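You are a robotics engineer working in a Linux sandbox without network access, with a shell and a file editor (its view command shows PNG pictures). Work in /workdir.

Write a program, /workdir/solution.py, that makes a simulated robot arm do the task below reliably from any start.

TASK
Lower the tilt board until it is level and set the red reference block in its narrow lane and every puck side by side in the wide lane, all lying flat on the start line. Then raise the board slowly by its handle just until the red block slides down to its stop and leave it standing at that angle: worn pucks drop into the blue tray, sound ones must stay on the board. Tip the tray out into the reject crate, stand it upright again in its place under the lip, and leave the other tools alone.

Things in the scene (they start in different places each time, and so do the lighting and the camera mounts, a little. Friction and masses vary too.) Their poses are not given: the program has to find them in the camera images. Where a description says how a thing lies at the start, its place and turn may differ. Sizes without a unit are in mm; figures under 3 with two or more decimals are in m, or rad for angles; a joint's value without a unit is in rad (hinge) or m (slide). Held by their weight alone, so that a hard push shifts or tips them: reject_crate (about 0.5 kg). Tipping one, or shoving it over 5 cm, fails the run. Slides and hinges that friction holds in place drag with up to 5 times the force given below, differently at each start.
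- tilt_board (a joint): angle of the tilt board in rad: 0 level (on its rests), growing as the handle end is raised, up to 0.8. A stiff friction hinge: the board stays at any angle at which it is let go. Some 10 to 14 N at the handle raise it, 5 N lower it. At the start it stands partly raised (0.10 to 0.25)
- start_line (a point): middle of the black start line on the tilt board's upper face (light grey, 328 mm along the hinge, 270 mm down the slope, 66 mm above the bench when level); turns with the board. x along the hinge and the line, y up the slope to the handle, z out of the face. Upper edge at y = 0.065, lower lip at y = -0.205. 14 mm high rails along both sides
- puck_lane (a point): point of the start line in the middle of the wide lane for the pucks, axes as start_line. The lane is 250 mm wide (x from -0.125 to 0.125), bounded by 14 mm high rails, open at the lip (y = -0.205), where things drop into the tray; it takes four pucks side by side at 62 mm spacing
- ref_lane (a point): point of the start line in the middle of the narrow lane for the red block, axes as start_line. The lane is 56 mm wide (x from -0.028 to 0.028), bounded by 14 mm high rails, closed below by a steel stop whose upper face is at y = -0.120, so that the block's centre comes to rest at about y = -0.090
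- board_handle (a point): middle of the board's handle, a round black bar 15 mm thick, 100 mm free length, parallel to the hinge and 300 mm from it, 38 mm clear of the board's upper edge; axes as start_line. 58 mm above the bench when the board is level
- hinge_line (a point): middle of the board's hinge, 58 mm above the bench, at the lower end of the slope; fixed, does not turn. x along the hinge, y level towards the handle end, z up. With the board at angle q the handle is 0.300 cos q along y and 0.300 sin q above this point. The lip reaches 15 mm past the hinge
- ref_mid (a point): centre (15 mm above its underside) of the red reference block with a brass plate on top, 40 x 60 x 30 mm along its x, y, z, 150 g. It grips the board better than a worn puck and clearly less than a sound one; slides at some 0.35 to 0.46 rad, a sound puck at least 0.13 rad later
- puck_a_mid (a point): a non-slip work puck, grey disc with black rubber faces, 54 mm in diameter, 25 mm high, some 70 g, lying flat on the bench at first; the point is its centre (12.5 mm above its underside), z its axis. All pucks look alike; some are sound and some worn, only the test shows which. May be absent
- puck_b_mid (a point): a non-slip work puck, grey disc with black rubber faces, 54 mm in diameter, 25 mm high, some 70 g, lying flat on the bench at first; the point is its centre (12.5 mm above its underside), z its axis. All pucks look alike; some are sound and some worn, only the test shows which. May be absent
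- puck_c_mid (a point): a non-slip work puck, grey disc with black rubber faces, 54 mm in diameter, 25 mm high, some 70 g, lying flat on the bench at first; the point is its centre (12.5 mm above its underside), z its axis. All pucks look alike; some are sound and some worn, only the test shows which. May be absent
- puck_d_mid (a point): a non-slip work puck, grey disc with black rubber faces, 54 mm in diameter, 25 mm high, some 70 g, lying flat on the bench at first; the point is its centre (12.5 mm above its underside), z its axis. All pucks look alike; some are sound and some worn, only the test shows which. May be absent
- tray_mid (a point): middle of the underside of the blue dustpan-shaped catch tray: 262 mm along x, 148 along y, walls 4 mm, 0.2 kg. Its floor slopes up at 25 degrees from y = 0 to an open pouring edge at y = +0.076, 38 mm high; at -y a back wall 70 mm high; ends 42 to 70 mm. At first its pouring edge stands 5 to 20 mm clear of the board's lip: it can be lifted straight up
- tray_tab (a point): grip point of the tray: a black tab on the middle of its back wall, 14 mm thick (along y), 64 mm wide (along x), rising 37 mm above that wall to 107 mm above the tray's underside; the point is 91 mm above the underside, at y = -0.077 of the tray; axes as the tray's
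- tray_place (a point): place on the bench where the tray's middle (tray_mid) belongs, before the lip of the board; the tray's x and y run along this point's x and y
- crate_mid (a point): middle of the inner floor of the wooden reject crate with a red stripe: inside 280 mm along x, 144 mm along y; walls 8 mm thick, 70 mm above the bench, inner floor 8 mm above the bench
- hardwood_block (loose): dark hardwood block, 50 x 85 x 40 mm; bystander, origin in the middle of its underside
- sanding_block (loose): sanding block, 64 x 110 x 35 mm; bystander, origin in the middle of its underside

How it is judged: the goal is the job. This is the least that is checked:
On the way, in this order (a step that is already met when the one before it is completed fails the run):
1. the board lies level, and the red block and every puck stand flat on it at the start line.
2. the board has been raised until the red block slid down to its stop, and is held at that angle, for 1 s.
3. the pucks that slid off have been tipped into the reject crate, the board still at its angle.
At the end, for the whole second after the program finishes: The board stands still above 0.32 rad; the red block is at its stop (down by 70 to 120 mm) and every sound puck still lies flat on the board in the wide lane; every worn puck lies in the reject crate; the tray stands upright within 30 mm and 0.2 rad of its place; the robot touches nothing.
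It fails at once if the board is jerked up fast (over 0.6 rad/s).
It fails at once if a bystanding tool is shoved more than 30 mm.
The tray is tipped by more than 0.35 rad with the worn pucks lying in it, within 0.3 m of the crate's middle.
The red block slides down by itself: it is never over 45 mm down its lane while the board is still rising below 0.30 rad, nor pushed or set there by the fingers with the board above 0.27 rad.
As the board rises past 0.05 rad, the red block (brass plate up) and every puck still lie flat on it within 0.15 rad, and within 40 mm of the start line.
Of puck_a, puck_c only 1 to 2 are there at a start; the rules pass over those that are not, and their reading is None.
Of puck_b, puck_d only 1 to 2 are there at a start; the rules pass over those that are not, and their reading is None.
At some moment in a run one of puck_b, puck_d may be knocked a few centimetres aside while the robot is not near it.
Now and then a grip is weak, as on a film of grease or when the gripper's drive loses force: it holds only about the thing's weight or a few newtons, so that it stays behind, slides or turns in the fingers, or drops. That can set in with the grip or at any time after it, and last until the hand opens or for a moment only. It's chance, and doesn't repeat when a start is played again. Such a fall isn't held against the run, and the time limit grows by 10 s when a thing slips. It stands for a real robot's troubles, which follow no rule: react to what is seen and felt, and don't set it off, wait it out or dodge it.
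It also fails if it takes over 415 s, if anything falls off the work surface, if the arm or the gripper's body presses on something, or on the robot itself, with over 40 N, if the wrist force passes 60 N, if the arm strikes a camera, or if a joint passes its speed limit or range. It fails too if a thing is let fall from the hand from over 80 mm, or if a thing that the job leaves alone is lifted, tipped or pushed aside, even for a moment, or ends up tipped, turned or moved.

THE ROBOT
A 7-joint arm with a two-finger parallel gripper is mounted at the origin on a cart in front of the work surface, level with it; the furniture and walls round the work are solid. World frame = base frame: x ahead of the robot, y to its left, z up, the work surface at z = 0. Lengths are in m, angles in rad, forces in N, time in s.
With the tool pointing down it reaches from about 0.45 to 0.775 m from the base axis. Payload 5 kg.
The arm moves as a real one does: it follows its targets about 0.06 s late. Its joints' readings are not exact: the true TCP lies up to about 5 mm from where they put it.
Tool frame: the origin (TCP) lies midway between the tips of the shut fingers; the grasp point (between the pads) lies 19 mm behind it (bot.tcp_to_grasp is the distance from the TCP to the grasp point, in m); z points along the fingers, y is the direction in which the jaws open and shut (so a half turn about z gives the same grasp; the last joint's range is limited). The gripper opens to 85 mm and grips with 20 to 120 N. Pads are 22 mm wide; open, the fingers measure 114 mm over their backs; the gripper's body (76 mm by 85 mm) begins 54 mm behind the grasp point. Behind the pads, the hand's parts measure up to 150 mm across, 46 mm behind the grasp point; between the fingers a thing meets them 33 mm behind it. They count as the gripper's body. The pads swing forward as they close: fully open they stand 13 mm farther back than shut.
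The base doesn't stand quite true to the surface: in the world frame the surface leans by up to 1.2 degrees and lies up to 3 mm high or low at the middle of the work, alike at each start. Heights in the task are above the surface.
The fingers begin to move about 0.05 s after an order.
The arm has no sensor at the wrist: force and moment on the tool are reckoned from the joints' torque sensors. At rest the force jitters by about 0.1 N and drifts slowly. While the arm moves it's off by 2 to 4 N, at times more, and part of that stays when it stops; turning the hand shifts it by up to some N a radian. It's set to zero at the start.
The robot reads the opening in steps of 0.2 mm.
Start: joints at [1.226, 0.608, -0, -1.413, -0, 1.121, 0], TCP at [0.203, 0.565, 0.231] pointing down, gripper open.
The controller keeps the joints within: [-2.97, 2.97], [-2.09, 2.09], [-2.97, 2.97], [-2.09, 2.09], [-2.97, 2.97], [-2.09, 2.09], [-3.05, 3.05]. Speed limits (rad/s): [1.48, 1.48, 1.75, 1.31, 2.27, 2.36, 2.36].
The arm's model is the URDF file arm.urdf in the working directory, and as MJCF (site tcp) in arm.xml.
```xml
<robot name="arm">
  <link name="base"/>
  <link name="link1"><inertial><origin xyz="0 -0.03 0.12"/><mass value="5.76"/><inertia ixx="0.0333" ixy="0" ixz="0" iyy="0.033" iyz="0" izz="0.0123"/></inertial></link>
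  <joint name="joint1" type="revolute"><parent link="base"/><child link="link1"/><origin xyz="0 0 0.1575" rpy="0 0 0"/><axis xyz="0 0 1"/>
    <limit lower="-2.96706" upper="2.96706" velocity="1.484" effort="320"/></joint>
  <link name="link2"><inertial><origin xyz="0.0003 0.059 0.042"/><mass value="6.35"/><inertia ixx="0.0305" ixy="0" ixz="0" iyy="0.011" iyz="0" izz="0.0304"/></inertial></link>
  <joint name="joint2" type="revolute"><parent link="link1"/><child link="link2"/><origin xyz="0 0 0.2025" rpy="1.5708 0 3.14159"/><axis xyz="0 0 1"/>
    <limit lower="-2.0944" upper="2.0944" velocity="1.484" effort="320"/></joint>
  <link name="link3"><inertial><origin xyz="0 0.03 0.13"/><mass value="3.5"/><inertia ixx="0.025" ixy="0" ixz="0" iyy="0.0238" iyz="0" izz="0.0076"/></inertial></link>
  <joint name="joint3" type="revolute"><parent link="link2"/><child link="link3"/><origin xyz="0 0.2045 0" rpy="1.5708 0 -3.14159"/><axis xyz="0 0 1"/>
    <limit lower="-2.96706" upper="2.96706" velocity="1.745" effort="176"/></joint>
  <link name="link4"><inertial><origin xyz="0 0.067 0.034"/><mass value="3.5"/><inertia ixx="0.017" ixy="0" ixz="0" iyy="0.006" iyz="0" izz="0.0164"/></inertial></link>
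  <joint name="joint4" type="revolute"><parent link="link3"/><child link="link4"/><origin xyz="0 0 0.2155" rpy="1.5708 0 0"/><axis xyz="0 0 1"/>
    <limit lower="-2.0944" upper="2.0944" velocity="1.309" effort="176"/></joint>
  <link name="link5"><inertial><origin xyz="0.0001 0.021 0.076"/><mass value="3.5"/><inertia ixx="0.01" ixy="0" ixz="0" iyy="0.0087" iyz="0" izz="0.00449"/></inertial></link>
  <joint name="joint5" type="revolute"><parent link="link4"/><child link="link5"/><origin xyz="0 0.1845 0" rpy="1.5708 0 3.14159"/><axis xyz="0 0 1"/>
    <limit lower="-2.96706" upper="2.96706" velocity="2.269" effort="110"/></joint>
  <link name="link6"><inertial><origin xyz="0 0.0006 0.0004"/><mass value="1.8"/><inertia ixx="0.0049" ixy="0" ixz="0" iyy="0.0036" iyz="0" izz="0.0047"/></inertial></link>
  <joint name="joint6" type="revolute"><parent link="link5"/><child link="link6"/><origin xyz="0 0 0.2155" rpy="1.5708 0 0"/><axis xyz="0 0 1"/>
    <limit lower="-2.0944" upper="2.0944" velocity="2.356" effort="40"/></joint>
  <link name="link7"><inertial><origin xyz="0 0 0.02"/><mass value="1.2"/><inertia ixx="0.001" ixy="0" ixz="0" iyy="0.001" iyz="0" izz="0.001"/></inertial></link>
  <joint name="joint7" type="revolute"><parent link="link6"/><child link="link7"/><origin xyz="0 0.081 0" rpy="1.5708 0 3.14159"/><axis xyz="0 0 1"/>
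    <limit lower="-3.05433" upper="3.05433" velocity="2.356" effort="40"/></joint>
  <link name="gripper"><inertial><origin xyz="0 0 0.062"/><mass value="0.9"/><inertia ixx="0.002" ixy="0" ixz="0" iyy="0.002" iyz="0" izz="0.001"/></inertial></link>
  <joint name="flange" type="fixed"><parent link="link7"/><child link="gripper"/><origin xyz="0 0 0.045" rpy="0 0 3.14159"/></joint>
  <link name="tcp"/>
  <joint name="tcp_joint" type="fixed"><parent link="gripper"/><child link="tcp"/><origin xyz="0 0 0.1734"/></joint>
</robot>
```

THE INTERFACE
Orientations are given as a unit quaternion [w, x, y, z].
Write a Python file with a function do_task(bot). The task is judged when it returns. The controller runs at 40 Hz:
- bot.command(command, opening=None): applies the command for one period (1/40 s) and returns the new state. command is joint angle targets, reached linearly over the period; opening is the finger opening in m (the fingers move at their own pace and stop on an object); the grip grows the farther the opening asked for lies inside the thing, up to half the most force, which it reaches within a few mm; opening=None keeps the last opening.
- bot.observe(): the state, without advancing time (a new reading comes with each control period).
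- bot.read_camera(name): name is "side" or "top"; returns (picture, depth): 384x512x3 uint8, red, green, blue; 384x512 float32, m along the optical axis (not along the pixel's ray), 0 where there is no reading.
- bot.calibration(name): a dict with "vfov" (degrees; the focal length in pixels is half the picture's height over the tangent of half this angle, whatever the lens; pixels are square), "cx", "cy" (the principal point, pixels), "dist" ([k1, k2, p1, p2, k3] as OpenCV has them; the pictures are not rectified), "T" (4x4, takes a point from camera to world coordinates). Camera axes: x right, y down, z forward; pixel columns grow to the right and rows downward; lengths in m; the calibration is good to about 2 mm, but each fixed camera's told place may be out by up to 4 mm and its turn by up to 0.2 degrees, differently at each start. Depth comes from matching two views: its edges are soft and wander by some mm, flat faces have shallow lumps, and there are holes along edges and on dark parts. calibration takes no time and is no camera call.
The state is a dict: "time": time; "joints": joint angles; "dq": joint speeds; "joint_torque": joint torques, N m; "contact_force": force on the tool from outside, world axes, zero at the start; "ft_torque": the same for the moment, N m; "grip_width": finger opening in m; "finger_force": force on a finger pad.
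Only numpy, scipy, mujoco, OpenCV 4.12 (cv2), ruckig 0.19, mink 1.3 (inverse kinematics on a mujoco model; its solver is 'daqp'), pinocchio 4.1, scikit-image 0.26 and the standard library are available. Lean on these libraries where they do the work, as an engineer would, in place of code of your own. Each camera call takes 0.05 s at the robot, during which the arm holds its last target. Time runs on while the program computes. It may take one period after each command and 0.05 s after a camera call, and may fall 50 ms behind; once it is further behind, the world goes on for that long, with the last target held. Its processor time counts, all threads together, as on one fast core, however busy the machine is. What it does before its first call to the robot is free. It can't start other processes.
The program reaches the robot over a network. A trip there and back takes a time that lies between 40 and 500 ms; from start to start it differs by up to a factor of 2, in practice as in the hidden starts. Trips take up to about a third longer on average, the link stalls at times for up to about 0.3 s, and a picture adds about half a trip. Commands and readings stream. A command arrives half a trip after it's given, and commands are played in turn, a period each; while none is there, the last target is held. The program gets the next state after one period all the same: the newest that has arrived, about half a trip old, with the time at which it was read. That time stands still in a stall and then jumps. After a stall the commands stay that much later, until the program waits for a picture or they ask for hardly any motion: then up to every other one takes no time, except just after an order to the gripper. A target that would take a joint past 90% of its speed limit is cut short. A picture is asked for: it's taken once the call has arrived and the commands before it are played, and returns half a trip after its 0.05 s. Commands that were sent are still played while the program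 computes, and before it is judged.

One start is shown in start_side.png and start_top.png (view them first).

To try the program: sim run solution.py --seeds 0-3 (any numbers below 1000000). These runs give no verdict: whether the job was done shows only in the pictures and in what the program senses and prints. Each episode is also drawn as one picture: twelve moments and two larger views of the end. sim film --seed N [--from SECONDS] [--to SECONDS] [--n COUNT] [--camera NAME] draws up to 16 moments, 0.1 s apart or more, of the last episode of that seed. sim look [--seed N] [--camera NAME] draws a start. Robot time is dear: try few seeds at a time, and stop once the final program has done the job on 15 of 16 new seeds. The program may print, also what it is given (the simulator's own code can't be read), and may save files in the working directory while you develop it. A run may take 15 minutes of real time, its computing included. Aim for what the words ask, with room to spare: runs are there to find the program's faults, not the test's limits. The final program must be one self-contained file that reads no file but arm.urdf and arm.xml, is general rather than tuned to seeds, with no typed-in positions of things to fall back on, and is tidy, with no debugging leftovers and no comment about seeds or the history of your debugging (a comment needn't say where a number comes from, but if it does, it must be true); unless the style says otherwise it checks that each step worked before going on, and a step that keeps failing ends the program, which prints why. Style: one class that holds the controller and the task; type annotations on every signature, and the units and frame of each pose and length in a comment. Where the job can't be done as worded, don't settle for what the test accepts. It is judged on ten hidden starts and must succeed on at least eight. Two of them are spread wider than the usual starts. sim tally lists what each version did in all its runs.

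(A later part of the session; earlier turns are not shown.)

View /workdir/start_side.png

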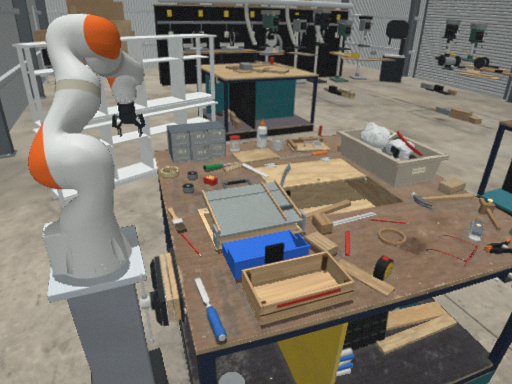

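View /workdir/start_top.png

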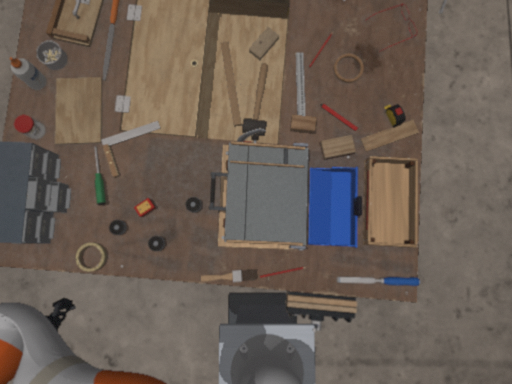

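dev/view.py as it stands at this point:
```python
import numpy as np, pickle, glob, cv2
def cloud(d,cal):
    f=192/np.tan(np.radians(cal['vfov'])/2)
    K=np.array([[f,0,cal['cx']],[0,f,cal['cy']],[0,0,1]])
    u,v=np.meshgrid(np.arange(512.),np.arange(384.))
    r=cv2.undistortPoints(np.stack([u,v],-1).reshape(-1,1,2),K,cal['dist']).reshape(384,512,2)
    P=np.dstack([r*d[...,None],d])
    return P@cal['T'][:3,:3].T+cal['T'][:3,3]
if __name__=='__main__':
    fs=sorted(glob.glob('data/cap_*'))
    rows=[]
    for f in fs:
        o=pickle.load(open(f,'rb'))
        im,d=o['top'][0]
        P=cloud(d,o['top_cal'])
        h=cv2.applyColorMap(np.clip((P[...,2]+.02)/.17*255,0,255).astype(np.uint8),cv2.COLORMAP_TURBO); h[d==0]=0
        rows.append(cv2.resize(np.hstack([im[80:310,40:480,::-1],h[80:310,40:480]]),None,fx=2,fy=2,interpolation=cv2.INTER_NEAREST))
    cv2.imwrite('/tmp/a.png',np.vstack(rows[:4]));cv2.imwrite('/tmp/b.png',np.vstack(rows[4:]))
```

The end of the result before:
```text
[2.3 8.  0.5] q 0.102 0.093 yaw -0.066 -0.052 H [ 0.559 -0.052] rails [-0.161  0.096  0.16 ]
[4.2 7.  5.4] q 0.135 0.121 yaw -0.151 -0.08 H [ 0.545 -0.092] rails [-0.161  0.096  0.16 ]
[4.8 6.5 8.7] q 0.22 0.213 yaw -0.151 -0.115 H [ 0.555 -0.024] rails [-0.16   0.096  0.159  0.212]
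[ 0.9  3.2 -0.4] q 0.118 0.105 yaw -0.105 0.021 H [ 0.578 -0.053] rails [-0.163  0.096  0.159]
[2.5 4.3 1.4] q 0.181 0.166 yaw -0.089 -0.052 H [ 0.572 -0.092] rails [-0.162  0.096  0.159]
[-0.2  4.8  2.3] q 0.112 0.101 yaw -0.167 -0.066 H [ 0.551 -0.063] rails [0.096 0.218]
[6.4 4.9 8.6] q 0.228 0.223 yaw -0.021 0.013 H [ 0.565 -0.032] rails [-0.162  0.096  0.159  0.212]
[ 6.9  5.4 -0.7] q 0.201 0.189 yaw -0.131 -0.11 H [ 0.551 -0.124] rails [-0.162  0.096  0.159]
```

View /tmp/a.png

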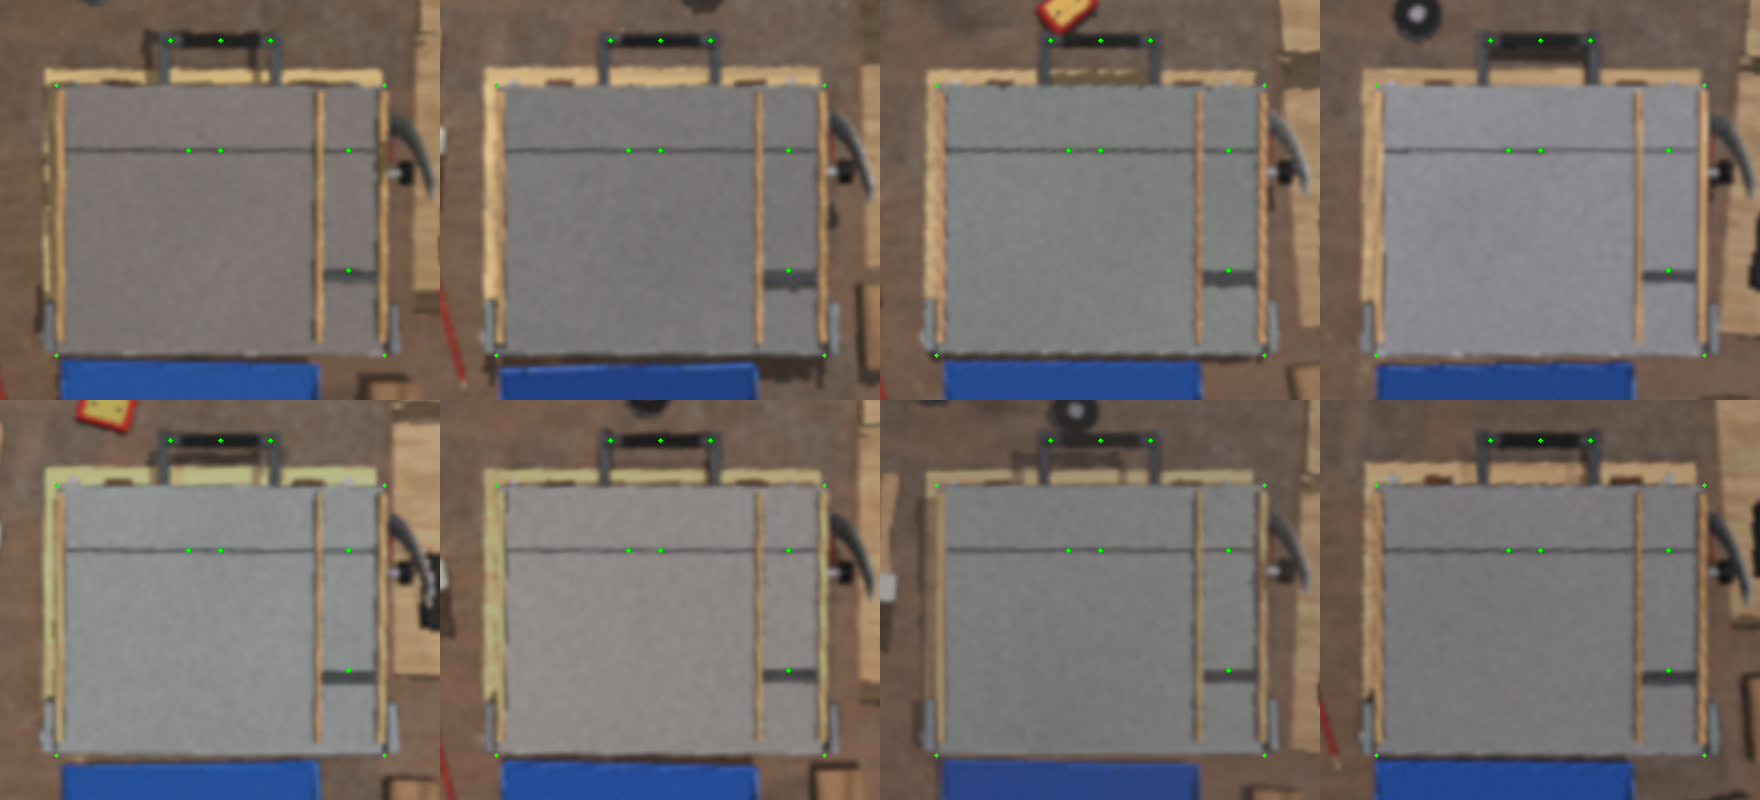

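```bash
cd /workdir; cat > solution.py <<'E'
"""Slide test of non-slip pucks on a tilt board.

Lengths are in m, angles in rad, forces in N and times in s. A pose is a 4x4 matrix.
Frames:
  world  the robot's base frame
  bench  the world frame as the top camera sees it, leaned so that the bench is z = 0
  hinge  on the board's hinge: x along it, y level towards the handle, z up
  face   on the middle of the start line: x along it, y up the slope, z out of the board
  tray   under the tray's middle: x along it, y towards the pouring edge, z up
  crate  on the bench under the crate's middle: x along it, y towards the board, z up
  tool   at the TCP: z along the fingers, y the way the jaws move
"""
from types import SimpleNamespace
from typing import Any, Callable, Optional, Sequence

import cv2
import mink
import mujoco
import numpy as np
import ruckig
from scipy import ndimage, optimize
from scipy.spatial.transform import Rotation

Array = np.ndarray
View = SimpleNamespace


class PuckTest:
    """Finds the things on the bench, drives the arm and carries out the test."""

    PERIOD = 0.025  # s
    JOINT_SPEED = 0.7 * np.array([1.48, 1.48, 1.75, 1.31, 2.27, 2.36, 2.36])  # rad/s

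    HINGE_HEIGHT = 0.058  # m above the bench
    FACE_FROM_HINGE = (0.0, 0.190, 0.008)  # m, hinge frame with the board level
    FACE_HEIGHT = 0.066  # m above the bench with the board level
    HANDLE = (0.0, 0.110, -0.008)  # m, face frame
    HANDLE_RADIUS = 0.300  # m from the hinge
    RAILS_X = (-0.161, 0.097, 0.161)  # m, face frame
    PUCK_LANE_X = -0.032  # m, face frame
    BLOCK_LANE_X = 0.129  # m, face frame

    def __init__(self, bot: Any) -> None:
        self.bot = bot
        self.model = mujoco.MjModel.from_xml_path("arm.xml")
        self.ik = mink.Configuration(self.model)
        self.fk = mink.Configuration(self.model)
        self.tool_task = mink.FrameTask("tcp", "site", position_cost=1.0, orientation_cost=0.5)
        self.elbow_task = mink.PostureTask(self.model, cost=[0, 0, 0.01, 0, 0, 0, 0])
        self.elbow_task.set_target(np.zeros(7))
        self.limits = [mink.ConfigurationLimit(self.model, min_distance_from_limits=0.04)]
        self.cameras = {name: self.camera(name) for name in ("top", "side")}
        self.state = bot.observe()
        self.joints = np.array(self.state["joints"])  # rad, the last target sent
        self.park_joints = self.joints.copy()  # rad, clear of the top camera's view
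        self.bench = np.eye(4)  # bench frame in the world
        self.shift = np.zeros(3)  # m, bench frame: where the joints put the TCP minus where it is
        self.hinge = np.eye(4)  # hinge frame in the bench frame

    # ------------------------------------------------------------------ geometry

    @staticmethod
    def pose(x: float = 0.0, y: float = 0.0, z: float = 0.0, yaw: float = 0.0, tilt: float = 0.0) -> Array:
        """Pose at x, y, z (m) in its parent frame, turned about z, then about its own x (rad)."""
        cy, sy, ct, st = np.cos(yaw), np.sin(yaw), np.cos(tilt), np.sin(tilt)
        return np.array([[cy, -sy * ct, sy * st, x], [sy, cy * ct, -cy * st, y], [0, st, ct, z], [0, 0, 0, 1]])

    @staticmethod
    def out_of(frame: Array, points: Any) -> Array:
        """Points (m) given in `frame`, expressed in its parent."""
        return np.asarray(points) @ frame[:3, :3].T + frame[:3, 3]

    @staticmethod
    def into(frame: Array, points: Any) -> Array:
        """Points (m) given in the parent of `frame`, expressed in `frame`."""
        return (np.asarray(points) - frame[:3, 3]) @ frame[:3, :3]

    @staticmethod
    def moved(frame: Array, by: Any) -> Array:
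        """`frame` moved by a vector (m) of its parent frame."""
        result = frame.copy()
        result[:3, 3] += by
        return result

    @staticmethod
    def yaw(frame: Array) -> float:
        """Heading (rad) of the x axis of `frame` in its parent."""
        return float(np.arctan2(frame[1, 0], frame[0, 0]))

    def face(self, angle: float) -> Array:
        """Face frame in the bench frame with the board at `angle` (rad)."""
        return self.hinge @ self.pose(tilt=angle) @ self.pose(*self.FACE_FROM_HINGE)

    # ------------------------------------------------------------------ cameras

    def camera(self, name: str) -> SimpleNamespace:
        """A camera's pose (world), lens, and each pixel's ray at unit depth (camera frame)."""
        told = self.bot.calibration(name)
        focal = 192 / np.tan(np.radians(told["vfov"]) / 2)
        matrix = np.array([[focal, 0, told["cx"]], [0, focal, told["cy"]], [0, 0, 1]])
        dist = np.asarray(told["dist"], float)
        pixels = np.dstack(np.meshgrid(np.arange(512.0), np.arange(384.0)))
        rays = cv2.undistortPoints(pixels.reshape(-1, 1, 2), matrix, dist).reshape(384, 512, 2)
        return SimpleNamespace(pose=np.asarray(told["T"]), matrix=matrix, dist=dist,
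                               rays=np.dstack([rays, np.ones((384, 512))]))

    def look(self, name: str = "top", frames: int = 1) -> View:
        """Mean of some pictures, with each pixel's point (m, bench frame; NaN without depth)."""
        camera = self.cameras[name]
        pictures, depths = zip(*(self.bot.read_camera(name) for _ in range(frames)))
        self.state = self.bot.observe()
        depth = np.sum(depths, 0) / np.maximum(np.count_nonzero(depths, 0), 1)
        depth = cv2.medianBlur(depth.astype(np.float32), 3)
        depth[depth == 0] = np.nan
        pose = np.linalg.inv(self.bench) @ camera.pose
        rgb = np.mean(pictures, 0, dtype=np.float32) + 1
        return View(camera=camera, pose=pose, rgb=rgb, grey=rgb.mean(2),
                    points=self.out_of(pose, camera.rays * depth[..., None]))

    def sample(self, view: View, image: Array, points: Array) -> Array:
        """Values of `image` where `view` sees `points` (m, bench frame, N x 3)."""
        local = self.into(view.pose, points)
        pixels = cv2.projectPoints(local, np.zeros(3), np.zeros(3), view.camera.matrix, view.camera.dist)[0]
        return ndimage.map_coordinates(image, pixels[:, 0, ::-1].T, order=1, mode="nearest")

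    @staticmethod
    def fit_plane(points: Array, bands: Sequence[float]) -> Array:
        """a, b, c of z = a x + b y + c through `points` (m), dropping those outside ever narrower bands (m)."""
        terms = np.c_[points[:, :2], np.ones(len(points))]
        plane = np.linalg.lstsq(terms, points[:, 2], rcond=None)[0]
        for band in bands:
            near = np.abs(terms @ plane - points[:, 2]) < band
            plane = np.linalg.lstsq(terms[near], points[near, 2], rcond=None)[0]
        return plane

    @staticmethod
    def largest(mask: Array, what: str) -> Array:
        """The largest connected part of `mask`."""
        labels, count = ndimage.label(mask)
        if count == 0:
            raise RuntimeError(f"cannot see {what}")
        return labels == np.argmax(np.bincount(labels[mask]))

    def find_bench(self, view: View) -> None:
        """Lean the bench frame onto the bare bench, and bring `view` into that frame."""
        x, y, z = np.moveaxis(view.points, 2, 0)
        near = (x > 0.3) & (np.hypot(x, y) < 1.0) & (np.abs(z) < 0.04)
        a, b, c = self.fit_plane(view.points[near], (0.015, 0.008, 0.005))
        height = cv2.blur(np.nan_to_num(z - a * x - b * y - c).clip(-0.03, 0.03), (3, 3))
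        bare = ndimage.binary_erosion(near & (np.abs(height) < 0.006), iterations=3)
        a, b, c = self.fit_plane(view.points[bare], (0.006, 0.005))
        self.bench = self.pose(z=c)
        self.bench[:3, :3] = Rotation.from_rotvec([b, -a, 0]).as_matrix()
        view.points = self.into(self.bench, view.points)
        view.pose = np.linalg.inv(self.bench) @ view.pose

    @staticmethod
    def colourless(view: View) -> Array:
        """Mask of the grey and black pixels."""
        return view.rgb.min(2) > 0.76 * view.rgb.max(2)

    def find_board(self, view: View) -> float:
        """Find the hinge frame from the grey face, its start line and its rails; gives the angle (rad)."""
        x, y, z = np.moveaxis(view.points, 2, 0)
        grey = self.colourless(view) & (z > 0.05) & (z < 0.18) & (x > 0.3) & (np.hypot(x, y) < 0.85)
        grey = self.largest(ndimage.binary_opening(ndimage.binary_closing(grey), iterations=4), "the board")
        points = view.points[ndimage.binary_erosion(grey, iterations=2) & np.isfinite(z)]
        a, b, _ = self.fit_plane(points, (0.01, 0.006))
        angle = float(np.arctan(np.hypot(a, b)))
        centre, _, turn = cv2.minAreaRect(points[:, :2].astype(np.float32))
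        uphill = np.arctan2(-a, b)
        heading = uphill + (np.radians(turn) - uphill + np.pi / 4) % (np.pi / 2) - np.pi / 4
        self.hinge = self.pose(*centre, self.HINGE_HEIGHT, heading) @ self.pose(y=-0.12 * np.cos(angle))

        smooth = cv2.GaussianBlur(view.grey, (0, 0), 0.7)
        wood = cv2.GaussianBlur((view.rgb[..., 0] - view.rgb[..., 2]) / view.grey, (0, 0), 0.7)
        line = np.linspace([-0.11, 0, 0], [0.07, 0, 0], 30)  # m, face frame
        rail = np.linspace([self.RAILS_X[1], -0.11, 0.012], [self.RAILS_X[1], 0.05, 0.012], 30)  # m, face frame

        def ridge(image: Array, frame: Array, along: Array, across: Array) -> float:
            """How much higher `image` is along a line than on both sides of it (m, in `frame`)."""
            rows = self.out_of(frame, np.vstack([along, along + across, along - across]))
            middle, left, right = self.sample(view, image, rows).reshape(3, -1)
            return float(np.mean(2 * middle - left - right - 0.5 * np.abs(left - right)))

        def line_cost(step: Array) -> float:
            frame = self.face(angle) @ self.pose(y=step[0], yaw=step[1])
            return -ridge(-smooth, frame, line, np.array([0, 0.008, 0]))

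        def rail_cost(step: Array) -> float:
            return -ridge(wood, self.face(angle) @ self.pose(x=step[0]), rail, np.array([0.012, 0, 0]))

        for reach, spread in ((0.024, 0.08), (0.003, 0.012)):
            dy, turn = optimize.brute(line_cost, [(-reach, reach), (-spread, spread)], Ns=13, finish=None)
            self.hinge = self.hinge @ self.pose(y=0.19 + dy, yaw=turn) @ self.pose(y=-0.19)
            dx = optimize.brute(rail_cost, [(-2.2 * reach, 2.2 * reach)], Ns=45, finish=None)
            self.hinge = self.hinge @ self.pose(x=float(dx))
            angle = self.board_angle(view)
        if line_cost(np.zeros(2)) > -4 or rail_cost(np.zeros(1)) > -0.08:
            raise RuntimeError("cannot make out the board's start line and rails")
        return angle

    def board_angle(self, view: View) -> float:
        """The board's angle (rad), from the height of its bare face over the hinge."""
        x, y, z = self.into(self.hinge, view.points[self.colourless(view)]).T
        radius = np.hypot(y, z)
        on_face = (np.abs(x - self.PUCK_LANE_X) < 0.11) & (radius > 0.09) & (radius < 0.24) & (y > 0.05)
        angles = np.arctan2(z[on_face], y[on_face]) - np.arcsin(self.FACE_FROM_HINGE[2] / radius[on_face])
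        if len(angles) < 300:
            raise RuntimeError("cannot see the board's face")
        rough = np.percentile(angles, 35)
        return float(np.median(angles[np.abs(angles - rough) < 0.04]))

    # ------------------------------------------------------------------ arm

    def tool_at(self, joints: Array) -> Array:
        """Tool pose (bench frame) at `joints` (rad)."""
        self.fk.update(joints)
        world = self.fk.get_transform_frame_to_world("tcp", "site").as_matrix()
        return self.moved(np.linalg.inv(self.bench) @ world, -self.shift)

    def target(self) -> Array:
        """Tool pose (bench frame) last commanded."""
        return self.tool_at(self.joints)

    def measured(self) -> Array:
        """Tool pose (bench frame) in the newest reading."""
        return self.tool_at(self.state["joints"])

    def force(self) -> Array:
        """Force on the tool (N, world axes) in the newest reading."""
        return np.array(self.state["contact_force"])

    def solve(self, tool: Array, start: Array) -> Optional[Array]:
        """Joints (rad) near `start` that put the tool at a pose (bench frame); None if out of reach."""
        self.ik.update(start)
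        self.tool_task.set_target(mink.SE3.from_matrix(self.bench @ self.moved(tool, self.shift)))
        for _ in range(40):
            speed = mink.solve_ik(self.ik, [self.tool_task, self.elbow_task], 1.0, "daqp", 1e-3, limits=self.limits)
            self.ik.integrate_inplace(speed * min(1.0, 0.3 / (np.abs(speed).max() + 1e-9)), 1.0)
            if np.linalg.norm(self.tool_task.compute_error(self.ik)) < 5e-5:
                break
        return self.ik.q if np.linalg.norm(self.tool_task.compute_error(self.ik)) < 2e-3 else None

    def send(self, joints: Array, opening: Optional[float] = None) -> None:
        """One control period towards `joints` (rad), with a finger opening (m) if given."""
        self.joints = joints
        self.state = self.bot.command(joints, opening)

    def step_to(self, tool: Array) -> None:
        """One control period towards a nearby tool pose (bench frame)."""
        joints = self.solve(tool, self.joints)
        if joints is None:
            raise RuntimeError("a pose is out of reach")
        self.send(joints)

    def hold(self, seconds: float, opening: Optional[float] = None) -> None:
        """Stand still, with a finger opening (m) if given."""
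        for _ in range(max(1, round(seconds / self.PERIOD))):
            self.send(self.joints, opening)
            opening = None

    def settle(self) -> None:
        """Wait until the readings show the arm at rest on its target."""
        for _ in range(80):
            self.hold(self.PERIOD)
            if np.abs(self.state["joints"] - self.joints).max() < 0.003 and np.abs(self.state["dq"]).max() < 0.006:
                return

    def profile(self, speed: float, acceleration: float) -> Array:
        """A smooth run from 0 to 1, one value each period, within limits per s and per s^2."""
        wish = ruckig.InputParameter(1)
        wish.current_position, wish.target_position = [0.0], [1.0]
        wish.max_velocity, wish.max_acceleration, wish.max_jerk = [speed], [acceleration], [8 * acceleration]
        run = ruckig.Trajectory(1)
        ruckig.Ruckig(1).calculate(wish, run)
        times = np.linspace(0, run.duration, int(run.duration / self.PERIOD) + 2)[1:]
        return np.array([run.at_time(t)[0][0] for t in times])

    def between(self, start: Array, end: Array, part: float) -> Array:
        """The pose a `part` of the straight way from `start` to `end` (same frame)."""
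        turn = Rotation.from_matrix(start[:3, :3].T @ end[:3, :3]).as_rotvec()
        result = self.moved(start, part * (end[:3, 3] - start[:3, 3]))
        result[:3, :3] = start[:3, :3] @ Rotation.from_rotvec(part * turn).as_matrix()
        return result

    def move(self, tool: Array, speed: float = 0.35) -> None:
        start = self.target()
        length = np.linalg.norm(tool[:3, 3] - start[:3, 3])
        turn = Rotation.from_matrix(start[:3, :3].T @ tool[:3, :3]).magnitude()
        span = max(length, 0.25 * turn, 1e-4)
        for part in self.profile(speed / span, 0.9 / span):
            self.step_to(self.between(start, tool, part))
E
cat > dev/mk.sh <<'E'
#!/bin/bash
# solution + a development footer
cat solution.py dev/$1.py > dev/run_$1.py
E
chmod +x dev/mk.sh
cat > dev/off.py <<'E'
import sys,pickle,glob,numpy as np,cv2,time
sys.path.insert(0,'.')
from solution import PuckTest
class Fake:
    def __init__(s,o): s.o=o;s.k=0;s.q=np.array([1.226,.608,0,-1.413,0,1.121,0]);s.tcp_to_grasp=.0187;s.t=0
    def calibration(s,n): return s.o[n+'_cal']
    def read_camera(s,n): s.k+=1;return s.o[n][s.k%len(s.o[n])]
    def observe(s): return dict(joints=s.q,dq=np.zeros(7),contact_force=np.zeros(3),grip_width=.085,time=s.t,finger_force=0)
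    def command(s,q,o=None): s.q=q;s.t+=.025;return s.observe()
if __name__=='__main__':
  for f in sorted(glob.glob('data/cap_*')):
    p=PuckTest(Fake(pickle.load(open(f,'rb'))));t=time.time()
    v=p.look('top',3);p.find_bench(v);t1=time.time();q=p.find_board(v)
    print(p.bench[2].round(4),round(q,3),p.hinge[:2,3].round(4),round(p.yaw(p.hinge),3),round(t1-t,2),round(time.time()-t1,2))
  print(p.target().round(3))
E
python3 dev/off.py
```

```text
[ 0.0063  0.0095  0.9999 -0.0042] 0.099 [ 0.5581 -0.0524] -0.055 0.11 0.37
[ 0.0088  0.0083  0.9999 -0.0012] 0.127 [ 0.5452 -0.0917] -0.076 0.09 0.36
[0.0078 0.0071 0.9999 0.0032] 0.218 [ 0.5543 -0.0236] -0.119 0.1 0.36
[ 0.0065  0.0051  1.     -0.0057] 0.112 [ 0.5778 -0.0526] 0.022 0.09 0.35
[ 0.0069  0.0069  1.     -0.0041] 0.172 [ 0.5705 -0.092 ] -0.056 0.09 0.36
[ 0.005   0.0059  1.     -0.0017] 0.105 [ 0.5511 -0.0629] -0.063 0.09 0.36
[0.0093 0.0057 0.9999 0.0021] 0.226 [ 0.5652 -0.0314] 0.019 0.09 0.35
[ 0.0114  0.0082  0.9999 -0.0091] 0.199 [ 0.5504 -0.1236] -0.11 0.09 0.35
[[ 0.338  0.941 -0.012  0.205]
 [ 0.941 -0.338 -0.009  0.567]
 [-0.012 -0.008 -1.     0.233]
 [ 0.     0.     0.     1.   ]]
```

```bash
cd /workdir; cat > dev/e1.py <<'E'

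def do_task(bot):
    import pickle
    np.set_printoptions(precision=1,suppress=True,linewidth=200)
    p=PuckTest(bot); log=[]
    v=p.look('top',2);p.find_bench(v);q=p.find_board(v);print('q',q)
    DOWN=np.diag([-1.,1,-1,1])
    def H(a,up=0,dy=0): return p.face(a)@p.pose(0,.11+dy,-.008-.008+up)@DOWN
    def rep(tag,ref):
        print(tag,'t %.2f'%p.state['time'],'cmd',p.into(ref,p.target()[:3,3])*1e3,'meas',p.into(ref,p.measured()[:3,3])*1e3,'F',p.force()@ref[:3,:3],'w %.1f ff %.1f'%(p.state['grip_width']*1e3,p.state['finger_force']))
    p.hold(.025,.04)
    p.move(H(q,.08));p.move(H(q),.05);p.settle()
    ref=p.face(q)@p.pose(0,.11,-.008)
    rep('at',ref); f0=p.force()
    for w in np.arange(.034,.008,-.002):
        p.hold(.6,w);rep('close %.0f'%(w*1e3),ref)
        f=(p.force()-f0)@ref[:3,1]
        if abs(f)>5:
            T=p.moved(p.target(),ref[:3,1]*np.sign(f)*.001);p.move(T);p.hold(.6);rep('  shift',ref)
    dy=p.into(ref,p.target()[:3,3])[1]
    for d in (.0005,.001,0,-.0005,-.001,0):
        p.move(H(q,0,dy+d));p.hold(.6);rep('lat',ref)
    a=q
    while a>-.03:
        a-=.02 if a>.04 else .003
        p.move(H(a,0,dy),.02);p.hold(.5);rep('low %.3f'%a,p.face(a)@p.pose(0,.11,-.008))
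        if p.force()[2]>35:break
    p.move(H(a+.004,0,dy));p.hold(.8,.04);p.move(H(0,.08,dy))
    F=p.face(0)
    p.hold(.025,0);p.move(F@p.pose(0,0,.06)@DOWN);p.move(F@p.pose(0,0,.012)@DOWN,.05);p.settle();f0=p.force()
    z=.012
    while p.force()[2]-f0[2]<15 and z>-.012:
        z-=.0007;p.move(F@p.pose(0,0,z)@DOWN);p.hold(.45);rep('touch',F)
    p.move(F@p.pose(0,0,.06)@DOWN);p.hold(.025,.04);p.move(H(0,.08,dy));p.move(H(0,z+.002,dy),.05);p.hold(1.2,0)
    for a in np.arange(.01,.2,.02):
        p.move(H(a,z+.002,dy),.02);p.hold(.4);rep('up %.3f'%a,p.face(a)@p.pose(0,.11,-.008))
        if np.linalg.norm(p.force())>50:break
E
dev/mk.sh e1; sim run dev/run_e1.py --seeds 0-1
```

```text
seed 0: ran (74.47 s, 0.1 s of it while the program computed)
  peaks (forces smoothed over 0.04 s; joint_speed as a share of its limit): {'wrist_N': 52.3, 'joint_speed': 0.9}
  printed:
    q 0.21881967675018094
    at t 5.50 cmd [ 0.  0. -8.] meas [-0. -0. -8.] F [-8.9 -8.1  0.7] w 40.0 ff 0.0
    close 34 t 6.09 cmd [ 0.  0. -8.] meas [ 0.  0. -8.] F [-8.7 -8.1  0.8] w 33.9 ff 0.0
    close 32 t 6.70 cmd [ 0.  0. -8.] meas [ 0. -0. -8.] F [-8.8 -8.   0.8] w 31.9 ff 0.0
    close 30 t 7.28 cmd [ 0.  0. -8.] meas [ 0.  0. -8.] F [-8.8 -7.9  0.6] w 30.1 ff 0.0
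    close 28 t 7.83 cmd [ 0.  0. -8.] meas [-0. -0. -8.] F [-8.8 -7.9  0.9] w 28.2 ff 0.0
    close 26 t 8.52 cmd [ 0.  0. -8.] meas [ 0.  0. -8.] F [-8.8 -8.   0.7] w 26.0 ff 0.0
    close 24 t 9.11 cmd [ 0.  0. -8.] meas [-0. -0. -8.] F [-8.9 -8.   0.8] w 24.0 ff 0.0
    close 22 t 9.71 cmd [ 0.  0. -8.] meas [ 0. -0. -8.] F [-8.7 -8.   0.7] w 22.0 ff 0.0
    close 20 t 10.23 cmd [ 0.  0. -8.] meas [-0.   0.1 -8. ] F [-8.7 -8.   0.9] w 20.8 ff 0.0
    close 18 t 10.88 cmd [ 0.  0. -8.] meas [ 0. -0. -8.] F [-8.7 -7.9  1. ] w 18.0 ff 0.0
    close 16 t 11.52 cmd [ 0.  0. -8.] meas [ 0.   0.2 -8. ] F [-8.8 -5.9  0.6] w 16.0 ff 1.1
    close 14 t 12.10 cmd [ 0.  0. -8.] meas [-0.   0.9 -7.9] F [-8.2  1.5 -0.7] w 14.1 ff 4.6
      shift t 12.88 cmd [ 0.  1. -8.] meas [-0.1  1.2 -8. ] F [-8.7 -4.9  1. ] w 14.0 ff 1.3
    close 12 t 13.48 cmd [ 0.  1. -8.] meas [ 0.   1.2 -7.9] F [-9.8 -5.2  4.1] w 12.6 ff 28.2
    close 10 t 14.07 cmd [ 0.  1. -8.] meas [ 0.   1.2 -7.8] F [-10.5  -5.6   5.9] w 11.3 ff 58.5
    lat t 14.82 cmd [-0.   1.5 -8. ] meas [ 0.   1.3 -7.9] F [-11.   -9.9   6.3] w 11.2 ff 58.6
    lat t 15.58 cmd [-0.  2. -8.] meas [-0.   1.5 -7.9] F [-11.  -14.5   6. ] w 11.2 ff 58.6
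    lat t 16.37 cmd [ 0.  1. -8.] meas [ 0.   1.2 -7.9] F [-9.5 -6.   3.2] w 11.2 ff 58.3
    lat t 17.12 cmd [ 0.   0.5 -8. ] meas [ 0.1  1.1 -7.9] F [-8.7 -1.7  1.8] w 11.2 ff 58.2
    lat t 17.86 cmd [ 0.  0. -8.] meas [ 0.1  0.9 -7.9] F [-8.6  2.6 -0.3] w 11.2 ff 58.1
    lat t 18.63 cmd [-0.  1. -8.] meas [-0.   1.2 -7.9] F [-9.9 -6.4  3.1] w 11.2 ff 58.4
    low 0.199 t 19.52 cmd [-0.  1. -8.] meas [-0.   1.4 -7.8] F [-10.3  -4.9   5.9] w 11.2 ff 58.8
    low 0.179 t 20.47 cmd [-0.  1. -8.] meas [-0.1  1.5 -7.8] F [-10.3  -3.9   6.2] w 11.2 ff 58.8
    low 0.159 t 21.38 cmd [-0.  1. -8.] meas [-0.1  1.7 -7.8] F [-11.9  -0.5   7.5] w 11.2 ff 58.8
    low 0.139 t 22.15 cmd [-0.  1. -8.] meas [-0.1  1.8 -6. ] F [-12.    0.2   7. ] w 11.2 ff 58.8
    low 0.119 t 23.24 cmd [-0.  1. -8.] meas [-0.1  1.9 -7.7] F [-12.5   0.7   6.9] w 11.2 ff 58.8
    low 0.099 t 24.06 cmd [-0.  1. -8.] meas [-0.1  2.  -6.3] F [-11.8   1.7   4.3] w 11.2 ff 58.8
    low 0.079 t 25.09 cmd [-0.  1. -8.] meas [-0.2  2.2 -7.7] F [-11.8   3.4   4.7] w 11.2 ff 58.8
    low 0.059 t 26.01 cmd [-0.  1. -8.] meas [-0.2  2.4 -7.6] F [-12.    5.1   7.6] w 11.2 ff 58.8
    low 0.039 t 26.92 cmd [-0.  1. -8.] meas [-0.2  2.5 -7.4] F [-12.2   4.7   5.7] w 11.2 ff 58.9
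    low 0.036 t 27.63 cmd [-0.  1. -8.] meas [-0.2  2.5 -7.6] F [-13.1   6.2   5.9] w 11.2 ff 58.9
    low 0.033 t 28.31 cmd [-0.  1. -8.] meas [-0.2  2.5 -7.6] F [-13.5   6.3   5.4] w 11.2 ff 58.8
    low 0.030 t 28.99 cmd [-0.  1. -8.] meas [-0.2  2.6 -6.9] F [-13.8   6.8   5.7] w 11.2 ff 58.8
    low 0.027 t 29.65 cmd [-0.  1. -8.] meas [-0.2  2.6 -7.6] F [-13.9   6.9   4.8] w 11.2 ff 58.9
    low 0.024 t 30.32 cmd [-0.  1. -8.] meas [-0.2  2.6 -7.6] F [-13.8   8.    5.5] w 11.2 ff 58.9
    low 0.021 t 30.97 cmd [-0.  1. -8.] meas [-0.2  2.6 -7.6] F [-13.4   7.7   6.2] w 11.2 ff 58.9
    low 0.018 t 31.68 cmd [-0.  1. -8.] meas [-0.2  2.7 -7.6] F [-13.9   7.8   6.6] w 11.2 ff 58.9
    low 0.015 t 32.33 cmd [-0.  1. -8.] meas [-0.2  2.7 -7.3] F [-14.    8.2   6.7] w 11.2 ff 58.9
    low 0.012 t 33.02 cmd [-0.  1. -8.] meas [-0.2  2.7 -7.6] F [-14.6   8.6   7. ] w 11.2 ff 58.9
    low 0.009 t 33.70 cmd [-0.  1. -8.] meas [-0.2  2.7 -7.6] F [-14.6   8.9   6.2] w 11.2 ff 58.9
    low 0.006 t 34.38 cmd [-0.  1. -8.] meas [-0.2  2.7 -7.6] F [-14.1   8.8   6.1] w 11.2 ff 58.9
    low 0.003 t 35.07 cmd [-0.  1. -8.] meas [-0.2  2.8 -7.6] F [-13.7   9.6   5.5] w 11.2 ff 58.9
    low -0.000 t 35.71 cmd [-0.  1. -8.] meas [-0.3  2.8 -7.6] F [-13.7   9.3   5.2] w 11.2 ff 58.9
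    low -0.003 t 36.41 cmd [-0.  1. -8.] meas [-0.2  2.8 -7.5] F [-15.    9.5   7.6] w 11.2 ff 59.2
    low -0.006 t 37.09 cmd [-0.  1. -8.] meas [-0.2  2.9 -6.9] F [-20.3   6.4  27.2] w 11.2 ff 61.3
    low -0.009 t 37.65 cmd [-0.  1. -8.] meas [-0.1  2.9 -6.2] F [-25.4   2.6  46.8] w 11.2 ff 63.4
    touch t 42.55 cmd [ 0.   0.  11.3] meas [-0.  -0.  11.3] F [-7.8 -7.9 -0.5] w 0.0 ff 0.0
    touch t 43.14 cmd [ 0.   0.  10.6] meas [ 0.   0.  10.8] F [-7.3 -7.8 -0.4] w 0.0 ff 0.0
    touch t 43.77 cmd [0.  0.  9.9] meas [-0.  -0.   9.9] F [-8.2 -7.6 -0.1] w 0.0 ff 0.0
    touch t 44.33 cmd [0.  0.  9.2] meas [-0.   0.   9.3] F [-8.7 -7.6 -0.8] w 0.0 ff 0.0
    touch t 44.94 cmd [0.  0.  8.5] meas [-0.  -0.   8.5] F [-8.3 -7.7 -1. ] w 0.0 ff 0.0
    touch t 45.48 cmd [0.  0.  7.8] meas [ 0. -0.  8.] F [-8.4 -8.2 -1.6] w 0.0 ff 0.0
    touch t 46.12 cmd [0.  0.  7.1] meas [-0.   0.   7.1] F [-8.3 -8.4 -0.7] w 0.0 ff 0.0
    touch t 46.77 cmd [0.  0.  6.4] meas [-0.  -0.   6.5] F [-8.  -8.6 -1. ] w 0.0 ff 0.0
    touch t 47.37 cmd [0.  0.  5.7] meas [-0.   0.   5.7] F [-8.3 -8.4 -0.1] w 0.0 ff 0.0
    touch t 47.96 cmd [0. 0. 5.] meas [-0.  0.  5.] F [-7.5 -7.7 -0.1] w 0.0 ff 0.0
    touch t 48.56 cmd [0.  0.  4.3] meas [-0.  -0.   4.3] F [-7.3 -8.2  0. ] w 0.0 ff 0.0
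    touch t 49.16 cmd [0.  0.  3.6] meas [-0.  -0.   3.6] F [-7.9 -8.3  0.6] w 0.0 ff 0.0
    touch t 49.69 cmd [0.  0.  2.9] meas [0.  0.  3.2] F [-7.7 -8.4  0.6] w 0.0 ff 0.0
    touch t 50.33 cmd [0.  0.  2.2] meas [-0.   0.   2.2] F [-7.5 -8.3  0.9] w 0.0 ff 0.0
    touch t 50.96 cmd [0.  0.  1.5] meas [0.  0.  1.6] F [-7.5 -8.5  0.7] w 0.0 ff 0.0
    touch t 51.57 cmd [0.  0.  0.8] meas [-0.   0.   0.8] F [-7.5 -7.8  0.8] w 0.0 ff 0.0
    touch t 52.12 cmd [0.  0.  0.1] meas [-0.   0.   0.2] F [-7.8 -8.5 -0.4] w 0.0 ff 0.0
    touch t 52.69 cmd [ 0.   0.  -0.6] meas [ 0.  -0.  -0.4] F [-7.2 -8.6 -1. ] w 0.0 ff 0.0
    touch t 53.33 cmd [ 0.   0.  -1.3] meas [ 0.  0. -1.] F [-7.2 -8.6 -0.7] w 0.0 ff 0.0
    touch t 53.88 cmd [ 0.  0. -2.] meas [ 0.   0.  -1.7] F [-8.  -8.6 -0.8] w 0.0 ff 0.0
    touch t 54.57 cmd [ 0.   0.  -2.7] meas [ 0.   0.  -2.7] F [-7.9 -8.7 -1.1] w 0.0 ff 0.0
    touch t 55.15 cmd [ 0.   0.  -3.4] meas [ 0.  -0.  -3.4] F [-7.9 -8.9 -1.3] w 0.0 ff 0.0
    touch t 55.70 cmd [ 0.   0.  -4.1] meas [ 0.  0. -4.] F [-8.  -9.3 -1.1] w 0.0 ff 0.0
    touch t 56.25 cmd [ 0.   0.  -4.8] meas [ 0.   0.  -4.4] F [-7.9 -9.2 -0.8] w 0.0 ff 0.0
    touch t 56.92 cmd [ 0.   0.  -5.5] meas [-0.  -0.  -5.4] F [-7.9 -9.6 -0.7] w 0.0 ff 0.0
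    touch t 57.56 cmd [ 0.   0.  -6.2] meas [-0.  -0.  -6.2] F [-7.6 -9.2 -0.2] w 0.0 ff 0.0
    touch t 58.15 cmd [ 0.   0.  -6.9] meas [-0.  -0.  -6.9] F [-8.2 -9.   0.2] w 0.0 ff 0.0
    touch t 58.73 cmd [ 0.   0.  -7.6] meas [-0.  -0.  -7.6] F [-8.4 -8.8  0. ] w 0.0 ff 0.0
    touch t 59.36 cmd [ 0.   0.  -8.3] meas [ 0.   0.  -8.1] F [-10.7  -9.2   8.1] w 0.0 ff 4.1
    touch t 59.95 cmd [ 0.  0. -9.] meas [ 0.1  0.1 -8.3] F [-16.5 -11.5  28.4] w 0.0 ff 14.4
    up 0.010 t 65.29 cmd [  0.   1. -15.] meas [ -0.    2.7 -16. ] F [ -5.9  13.2 -10.2] w 11.6 ff 62.3
    up 0.030 t 66.15 cmd [  0.   1. -15.] meas [  0.    2.5 -17.3] F [ -4.3  11.1 -11. ] w 11.6 ff 62.2
    up 0.050 t 66.97 cmd [  0.   1. -15.] meas [  0.    2.4 -15.7] F [ -4.1   9.8 -10.7] w 11.6 ff 62.3
    up 0.070 t 67.78 cmd [  0.   1. -15.] meas [  0.    2.3 -15.8] F [ -3.2   7.8 -10.5] w 11.6 ff 62.3
    up 0.090 t 68.64 cmd [  0.   1. -15.] meas [  0.1   2.1 -15.1] F [-4.   4.8 -9.8] w 11.6 ff 62.2
    up 0.110 t 69.42 cmd [  0.   1. -15.] meas [  0.1   2.  -16. ] F [ -4.9   5.1 -11.2] w 11.6 ff 62.2
    up 0.130 t 70.25 cmd [  0.   1. -15.] meas [  0.1   1.9 -15.6] F [ -4.9   2.5 -10.9] w 11.6 ff 62.2
    up 0.150 t 71.11 cmd [  0.   1. -15.] meas [  0.2   1.7 -15.3] F [ -3.7   1.1 -10.2] w 11.6 ff 62.2
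    up 0.170 t 71.85 cmd [  0.   1. -15.] meas [  0.2   1.6 -16.2] F [ -2.5  -0.5 -11.1] w 11.6 ff 62.2
    up 0.190 t 72.69 cmd [  0.   1. -15.] meas [  0.2   1.4 -16.7] F [-3.  -2.2 -9.1] w 11.6 ff 62.2
seed 1: ran (61.64 s, 0.11 s of it while the program computed)
  peaks (forces smoothed over 0.04 s; joint_speed as a share of its limit): {'wrist_N': 57.05, 'joint_speed': 0.86}
  printed:
    q 0.09918554682128958
    at t 5.13 cmd [ 0.  0. -8.] meas [-0.1 -0.  -8.1] F [0.5 8.6 0.9] w 40.0 ff 0.0
    close 34 t 5.73 cmd [ 0.  0. -8.] meas [ 0. -0. -8.] F [0.3 8.7 1.4] w 33.9 ff 0.0
    close 32 t 6.32 cmd [ 0.  0. -8.] meas [-0. -0. -8.] F [0.1 8.7 1.3] w 31.9 ff 0.0
    close 30 t 6.92 cmd [ 0.  0. -8.] meas [ 0. -0. -8.] F [0.2 8.8 1.4] w 30.1 ff 0.0
    close 28 t 7.53 cmd [ 0.  0. -8.] meas [-0. -0. -8.] F [0.1 8.8 1.2] w 28.1 ff 0.0
    close 26 t 8.12 cmd [ 0.  0. -8.] meas [ 0. -0. -8.] F [0.4 8.8 1.6] w 26.0 ff 0.0
    close 24 t 8.71 cmd [ 0.  0. -8.] meas [-0. -0. -8.] F [0.2 8.7 1.6] w 24.0 ff 0.0
    close 22 t 9.32 cmd [ 0.  0. -8.] meas [ 0.  0. -8.] F [0.1 8.8 1.7] w 22.0 ff 0.0
    close 20 t 9.93 cmd [ 0.  0. -8.] meas [-0. -0. -8.] F [0.3 9.  1.7] w 20.0 ff 0.0
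    close 18 t 10.53 cmd [ 0.  0. -8.] meas [-0. -0. -8.] F [0.3 8.8 1.6] w 18.0 ff 0.0
    close 16 t 11.12 cmd [ 0.  0. -8.] meas [ 0.  -0.2 -8. ] F [0.5 6.9 2.1] w 16.0 ff 1.1
    close 14 t 11.73 cmd [ 0.  0. -8.] meas [ 0.  -0.8 -8. ] F [-0.4 -1.3  4.7] w 14.1 ff 5.0
      shift t 12.48 cmd [ 0. -1. -8.] meas [ 0.  -1.2 -8. ] F [0.2 6.1 2.7] w 14.0 ff 1.4
    close 12 t 13.10 cmd [ 0. -1. -8.] meas [ 0.  -1.2 -7.9] F [-0.3  5.1  5.3] w 12.7 ff 34.0
    close 10 t 13.70 cmd [ 0. -1. -8.] meas [ 0.  -1.3 -7.9] F [-0.6  5.1  6. ] w 11.8 ff 60.6
    lat t 14.45 cmd [-0.  -0.5 -8. ] meas [-0.  -1.1 -7.9] F [-1.6  1.2  7.1] w 11.8 ff 60.7
    lat t 15.18 cmd [-0.  0. -8.] meas [-0. -1. -8.] F [-1.5 -3.1  6.9] w 11.8 ff 60.7
    lat t 15.95 cmd [ 0. -1. -8.] meas [ 0.1 -1.3 -7.9] F [-0.6  5.5  3.5] w 11.8 ff 60.2
    lat t 16.70 cmd [ 0.  -1.5 -8. ] meas [ 0.  -1.3 -8. ] F [-0.5 10.3  2. ] w 11.8 ff 60.0
    lat t 17.47 cmd [ 0. -2. -8.] meas [ 0.  -1.5 -7.9] F [-0.1 15.3  0.5] w 11.8 ff 59.9
    lat t 18.21 cmd [-0. -1. -8.] meas [-0.  -1.2 -8. ] F [-1.9  6.5  3.5] w 11.8 ff 60.3
    low 0.079 t 19.19 cmd [-0. -1. -8.] meas [-0.  -1.2 -7.9] F [-1.2  3.4  6. ] w 11.8 ff 60.6
    low 0.059 t 20.09 cmd [-0. -1. -8.] meas [-0.  -1.2 -7.9] F [-2.1  3.   5. ] w 11.8 ff 60.7
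    low 0.039 t 21.01 cmd [-0. -1. -8.] meas [-0.  -1.2 -7.9] F [-2.5  2.2  6. ] w 11.8 ff 60.6
    low 0.036 t 21.62 cmd [-0. -1. -8.] meas [-0.  -1.2 -7.9] F [-2.5  3.1  7.3] w 11.8 ff 60.7
    low 0.033 t 22.37 cmd [-0. -1. -8.] meas [-0.  -1.3 -7.9] F [-2.2  2.8  7.3] w 11.8 ff 60.6
    low 0.030 t 23.06 cmd [-0. -1. -8.] meas [-0.  -1.2 -7.9] F [-2.   4.   7.7] w 11.8 ff 60.6
    low 0.027 t 23.73 cmd [-0. -1. -8.] meas [-0.  -1.2 -7.9] F [-2.   5.   7.4] w 11.8 ff 60.6
    low 0.024 t 24.41 cmd [-0. -1. -8.] meas [-0.  -1.2 -7.9] F [-2.4  5.5  7.5] w 11.8 ff 60.7
    low 0.021 t 25.08 cmd [-0. -1. -8.] meas [-0.1 -1.2 -7.9] F [-1.6  5.5  7.3] w 11.8 ff 60.7
    low 0.018 t 25.67 cmd [-0. -1. -8.] meas [-0.1 -1.2 -7.9] F [-1.6  5.7  7.2] w 11.8 ff 60.7
    low 0.015 t 26.42 cmd [-0. -1. -8.] meas [-0.1 -1.2 -7.9] F [-1.   5.8  6.4] w 11.8 ff 60.7
    low 0.012 t 27.11 cmd [-0. -1. -8.] meas [-0.1 -1.2 -7.9] F [-1.2  5.7  5.4] w 11.8 ff 60.6
    low 0.009 t 27.77 cmd [-0. -1. -8.] meas [-0.1 -1.1 -7.9] F [-1.5  5.9  5.9] w 11.8 ff 60.6
    low 0.006 t 28.46 cmd [-0. -1. -8.] meas [-0.1 -1.2 -7.9] F [-0.7  5.7  5.4] w 11.8 ff 60.6
    low 0.003 t 29.09 cmd [-0. -1. -8.] meas [-0.1 -1.2 -7.9] F [-0.4  6.6  4.9] w 11.8 ff 60.6
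    low 0.000 t 29.80 cmd [-0. -1. -8.] meas [-0.1 -1.1 -7.9] F [-0.3  6.4  5.1] w 11.8 ff 60.6
    low -0.003 t 30.45 cmd [-0. -1. -8.] meas [-0.  -1.2 -7.8] F [-2.2  6.3  9.1] w 11.8 ff 61.1
    low -0.006 t 31.15 cmd [-0. -1. -8.] meas [ 0.  -1.1 -7.2] F [-8.9  3.  30.9] w 11.8 ff 63.7
    low -0.009 t 31.82 cmd [-0. -1. -8.] meas [ 0.1 -1.1 -6.6] F [-16.3  -0.3  52.7] w 11.8 ff 66.3
    touch t 36.58 cmd [ 0.   0.  11.3] meas [ 0.  -0.  11.3] F [-0.4  8.6  0.6] w 0.0 ff 0.0
    touch t 37.22 cmd [ 0.   0.  10.6] meas [-0.  -0.  10.6] F [-0.3  8.5  0.6] w 0.0 ff 0.0
    touch t 37.81 cmd [0.  0.  9.9] meas [0.  0.  9.9] F [0.  8.7 0.6] w 0.0 ff 0.0
    touch t 38.40 cmd [0.  0.  9.2] meas [0.  0.  9.2] F [ 1.   7.8 -0. ] w 0.0 ff 0.0
    touch t 38.92 cmd [0.  0.  8.5] meas [0.  0.  8.6] F [ 1.   7.9 -0.1] w 0.0 ff 0.0
    touch t 39.62 cmd [0.  0.  7.8] meas [-0.  -0.   7.8] F [1.5 8.4 0.5] w 0.0 ff 0.0
    touch t 40.23 cmd [0.  0.  7.1] meas [-0.  -0.   7.1] F [1.  8.5 0.7] w 0.0 ff 0.0
    touch t 40.83 cmd [0.  0.  6.4] meas [ 0.  -0.   6.4] F [1.  8.8 0.3] w 0.0 ff 0.0
    touch t 41.42 cmd [0.  0.  5.7] meas [-0.   0.   5.7] F [0.5 9.2 0.7] w 0.0 ff 0.0
    touch t 42.00 cmd [0. 0. 5.] meas [-0. -0.  5.] F [0.6 9.7 0.6] w 0.0 ff 0.0
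    touch t 42.61 cmd [0.  0.  4.3] meas [-0.   0.   4.3] F [ 0.2  9.9 -0. ] w 0.0 ff 0.0
    touch t 43.22 cmd [0.  0.  3.6] meas [-0.  -0.   3.6] F [-0.3  9.9  0. ] w 0.0 ff 0.0
    touch t 43.82 cmd [0.  0.  2.9] meas [ 0.  -0.   2.9] F [ 0.2  9.3 -0.6] w 0.0 ff 0.0
    touch t 44.41 cmd [0.  0.  2.2] meas [-0.  -0.   2.2] F [ 0.2  9.2 -1.3] w 0.0 ff 0.0
    touch t 45.01 cmd [0.  0.  1.5] meas [-0.  -0.   1.5] F [ 0.4  8.5 -0.5] w 0.0 ff 0.0
    touch t 45.61 cmd [0.  0.  0.8] meas [-0.   0.   0.8] F [ 0.2  8.2 -0.7] w 0.0 ff 0.0
    touch t 46.17 cmd [0.  0.  0.1] meas [-0.   0.   0.1] F [-0.5  8.3 -1.2] w 0.0 ff 0.0
    touch t 46.84 cmd [ 0.   0.  -0.6] meas [ 0.   0.  -0.3] F [-3.7  7.4 11.5] w 0.0 ff 6.1
    touch t 47.42 cmd [ 0.   0.  -1.3] meas [ 0.1  0.1 -0.5] F [-10.1   5.5  32.1] w 0.0 ff 16.6
    up 0.010 t 52.62 cmd [ 0.  -1.  -7.3] meas [-0.  -1.1 -7.6] F [ 3.5 10.1 -8.9] w 11.6 ff 61.2
    up 0.030 t 53.45 cmd [ 0.  -1.  -7.3] meas [ 0.  -1.2 -7.5] F [ 2.8  9.  -9.1] w 11.6 ff 61.2
    up 0.050 t 54.29 cmd [ 0.  -1.  -7.3] meas [ 0.  -1.2 -7.6] F [  2.2   9.3 -10.7] w 11.6 ff 61.2
    up 0.070 t 55.11 cmd [ 0.  -1.  -7.3] meas [ 0.  -1.2 -7.5] F [  3.8  10.  -12. ] w 11.6 ff 61.2
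    up 0.090 t 55.90 cmd [ 0.  -1.  -7.3] meas [ 0.  -1.2 -7.9] F [  2.2  10.6 -11.6] w 11.6 ff 61.2
    up 0.110 t 56.74 cmd [ 0.  -1.  -7.3] meas [ 0.  -1.2 -7.5] F [  4.7   8.2 -12.4] w 11.6 ff 61.2
    up 0.130 t 57.58 cmd [ 0.  -1.  -7.3] meas [ 0.  -1.2 -7.5] F [  3.7   9.7 -10.7] w 11.6 ff 61.2
    up 0.150 t 58.41 cmd [ 0.  -1.  -7.3] meas [ 0.  -1.2 -7.5] F [  3.4   9.5 -11.5] w 11.6 ff 61.2
    up 0.170 t 59.15 cmd [ 0.  -1.  -7.3] meas [ 0.  -1.3 -7.7] F [  2.3   7.8 -12.1] w 11.6 ff 61.2
    up 0.190 t 60.03 cmd [ 0.  -1.  -7.3] meas [ 0.  -1.3 -7.5] F [  2.9   5.9 -12.7] w 11.6 ff 61.2
seed 0 drawn, picture: /workdir/pics/film_10_0.png
seed 1 drawn, picture: /workdir/pics/film_10_1.png
2 run
```

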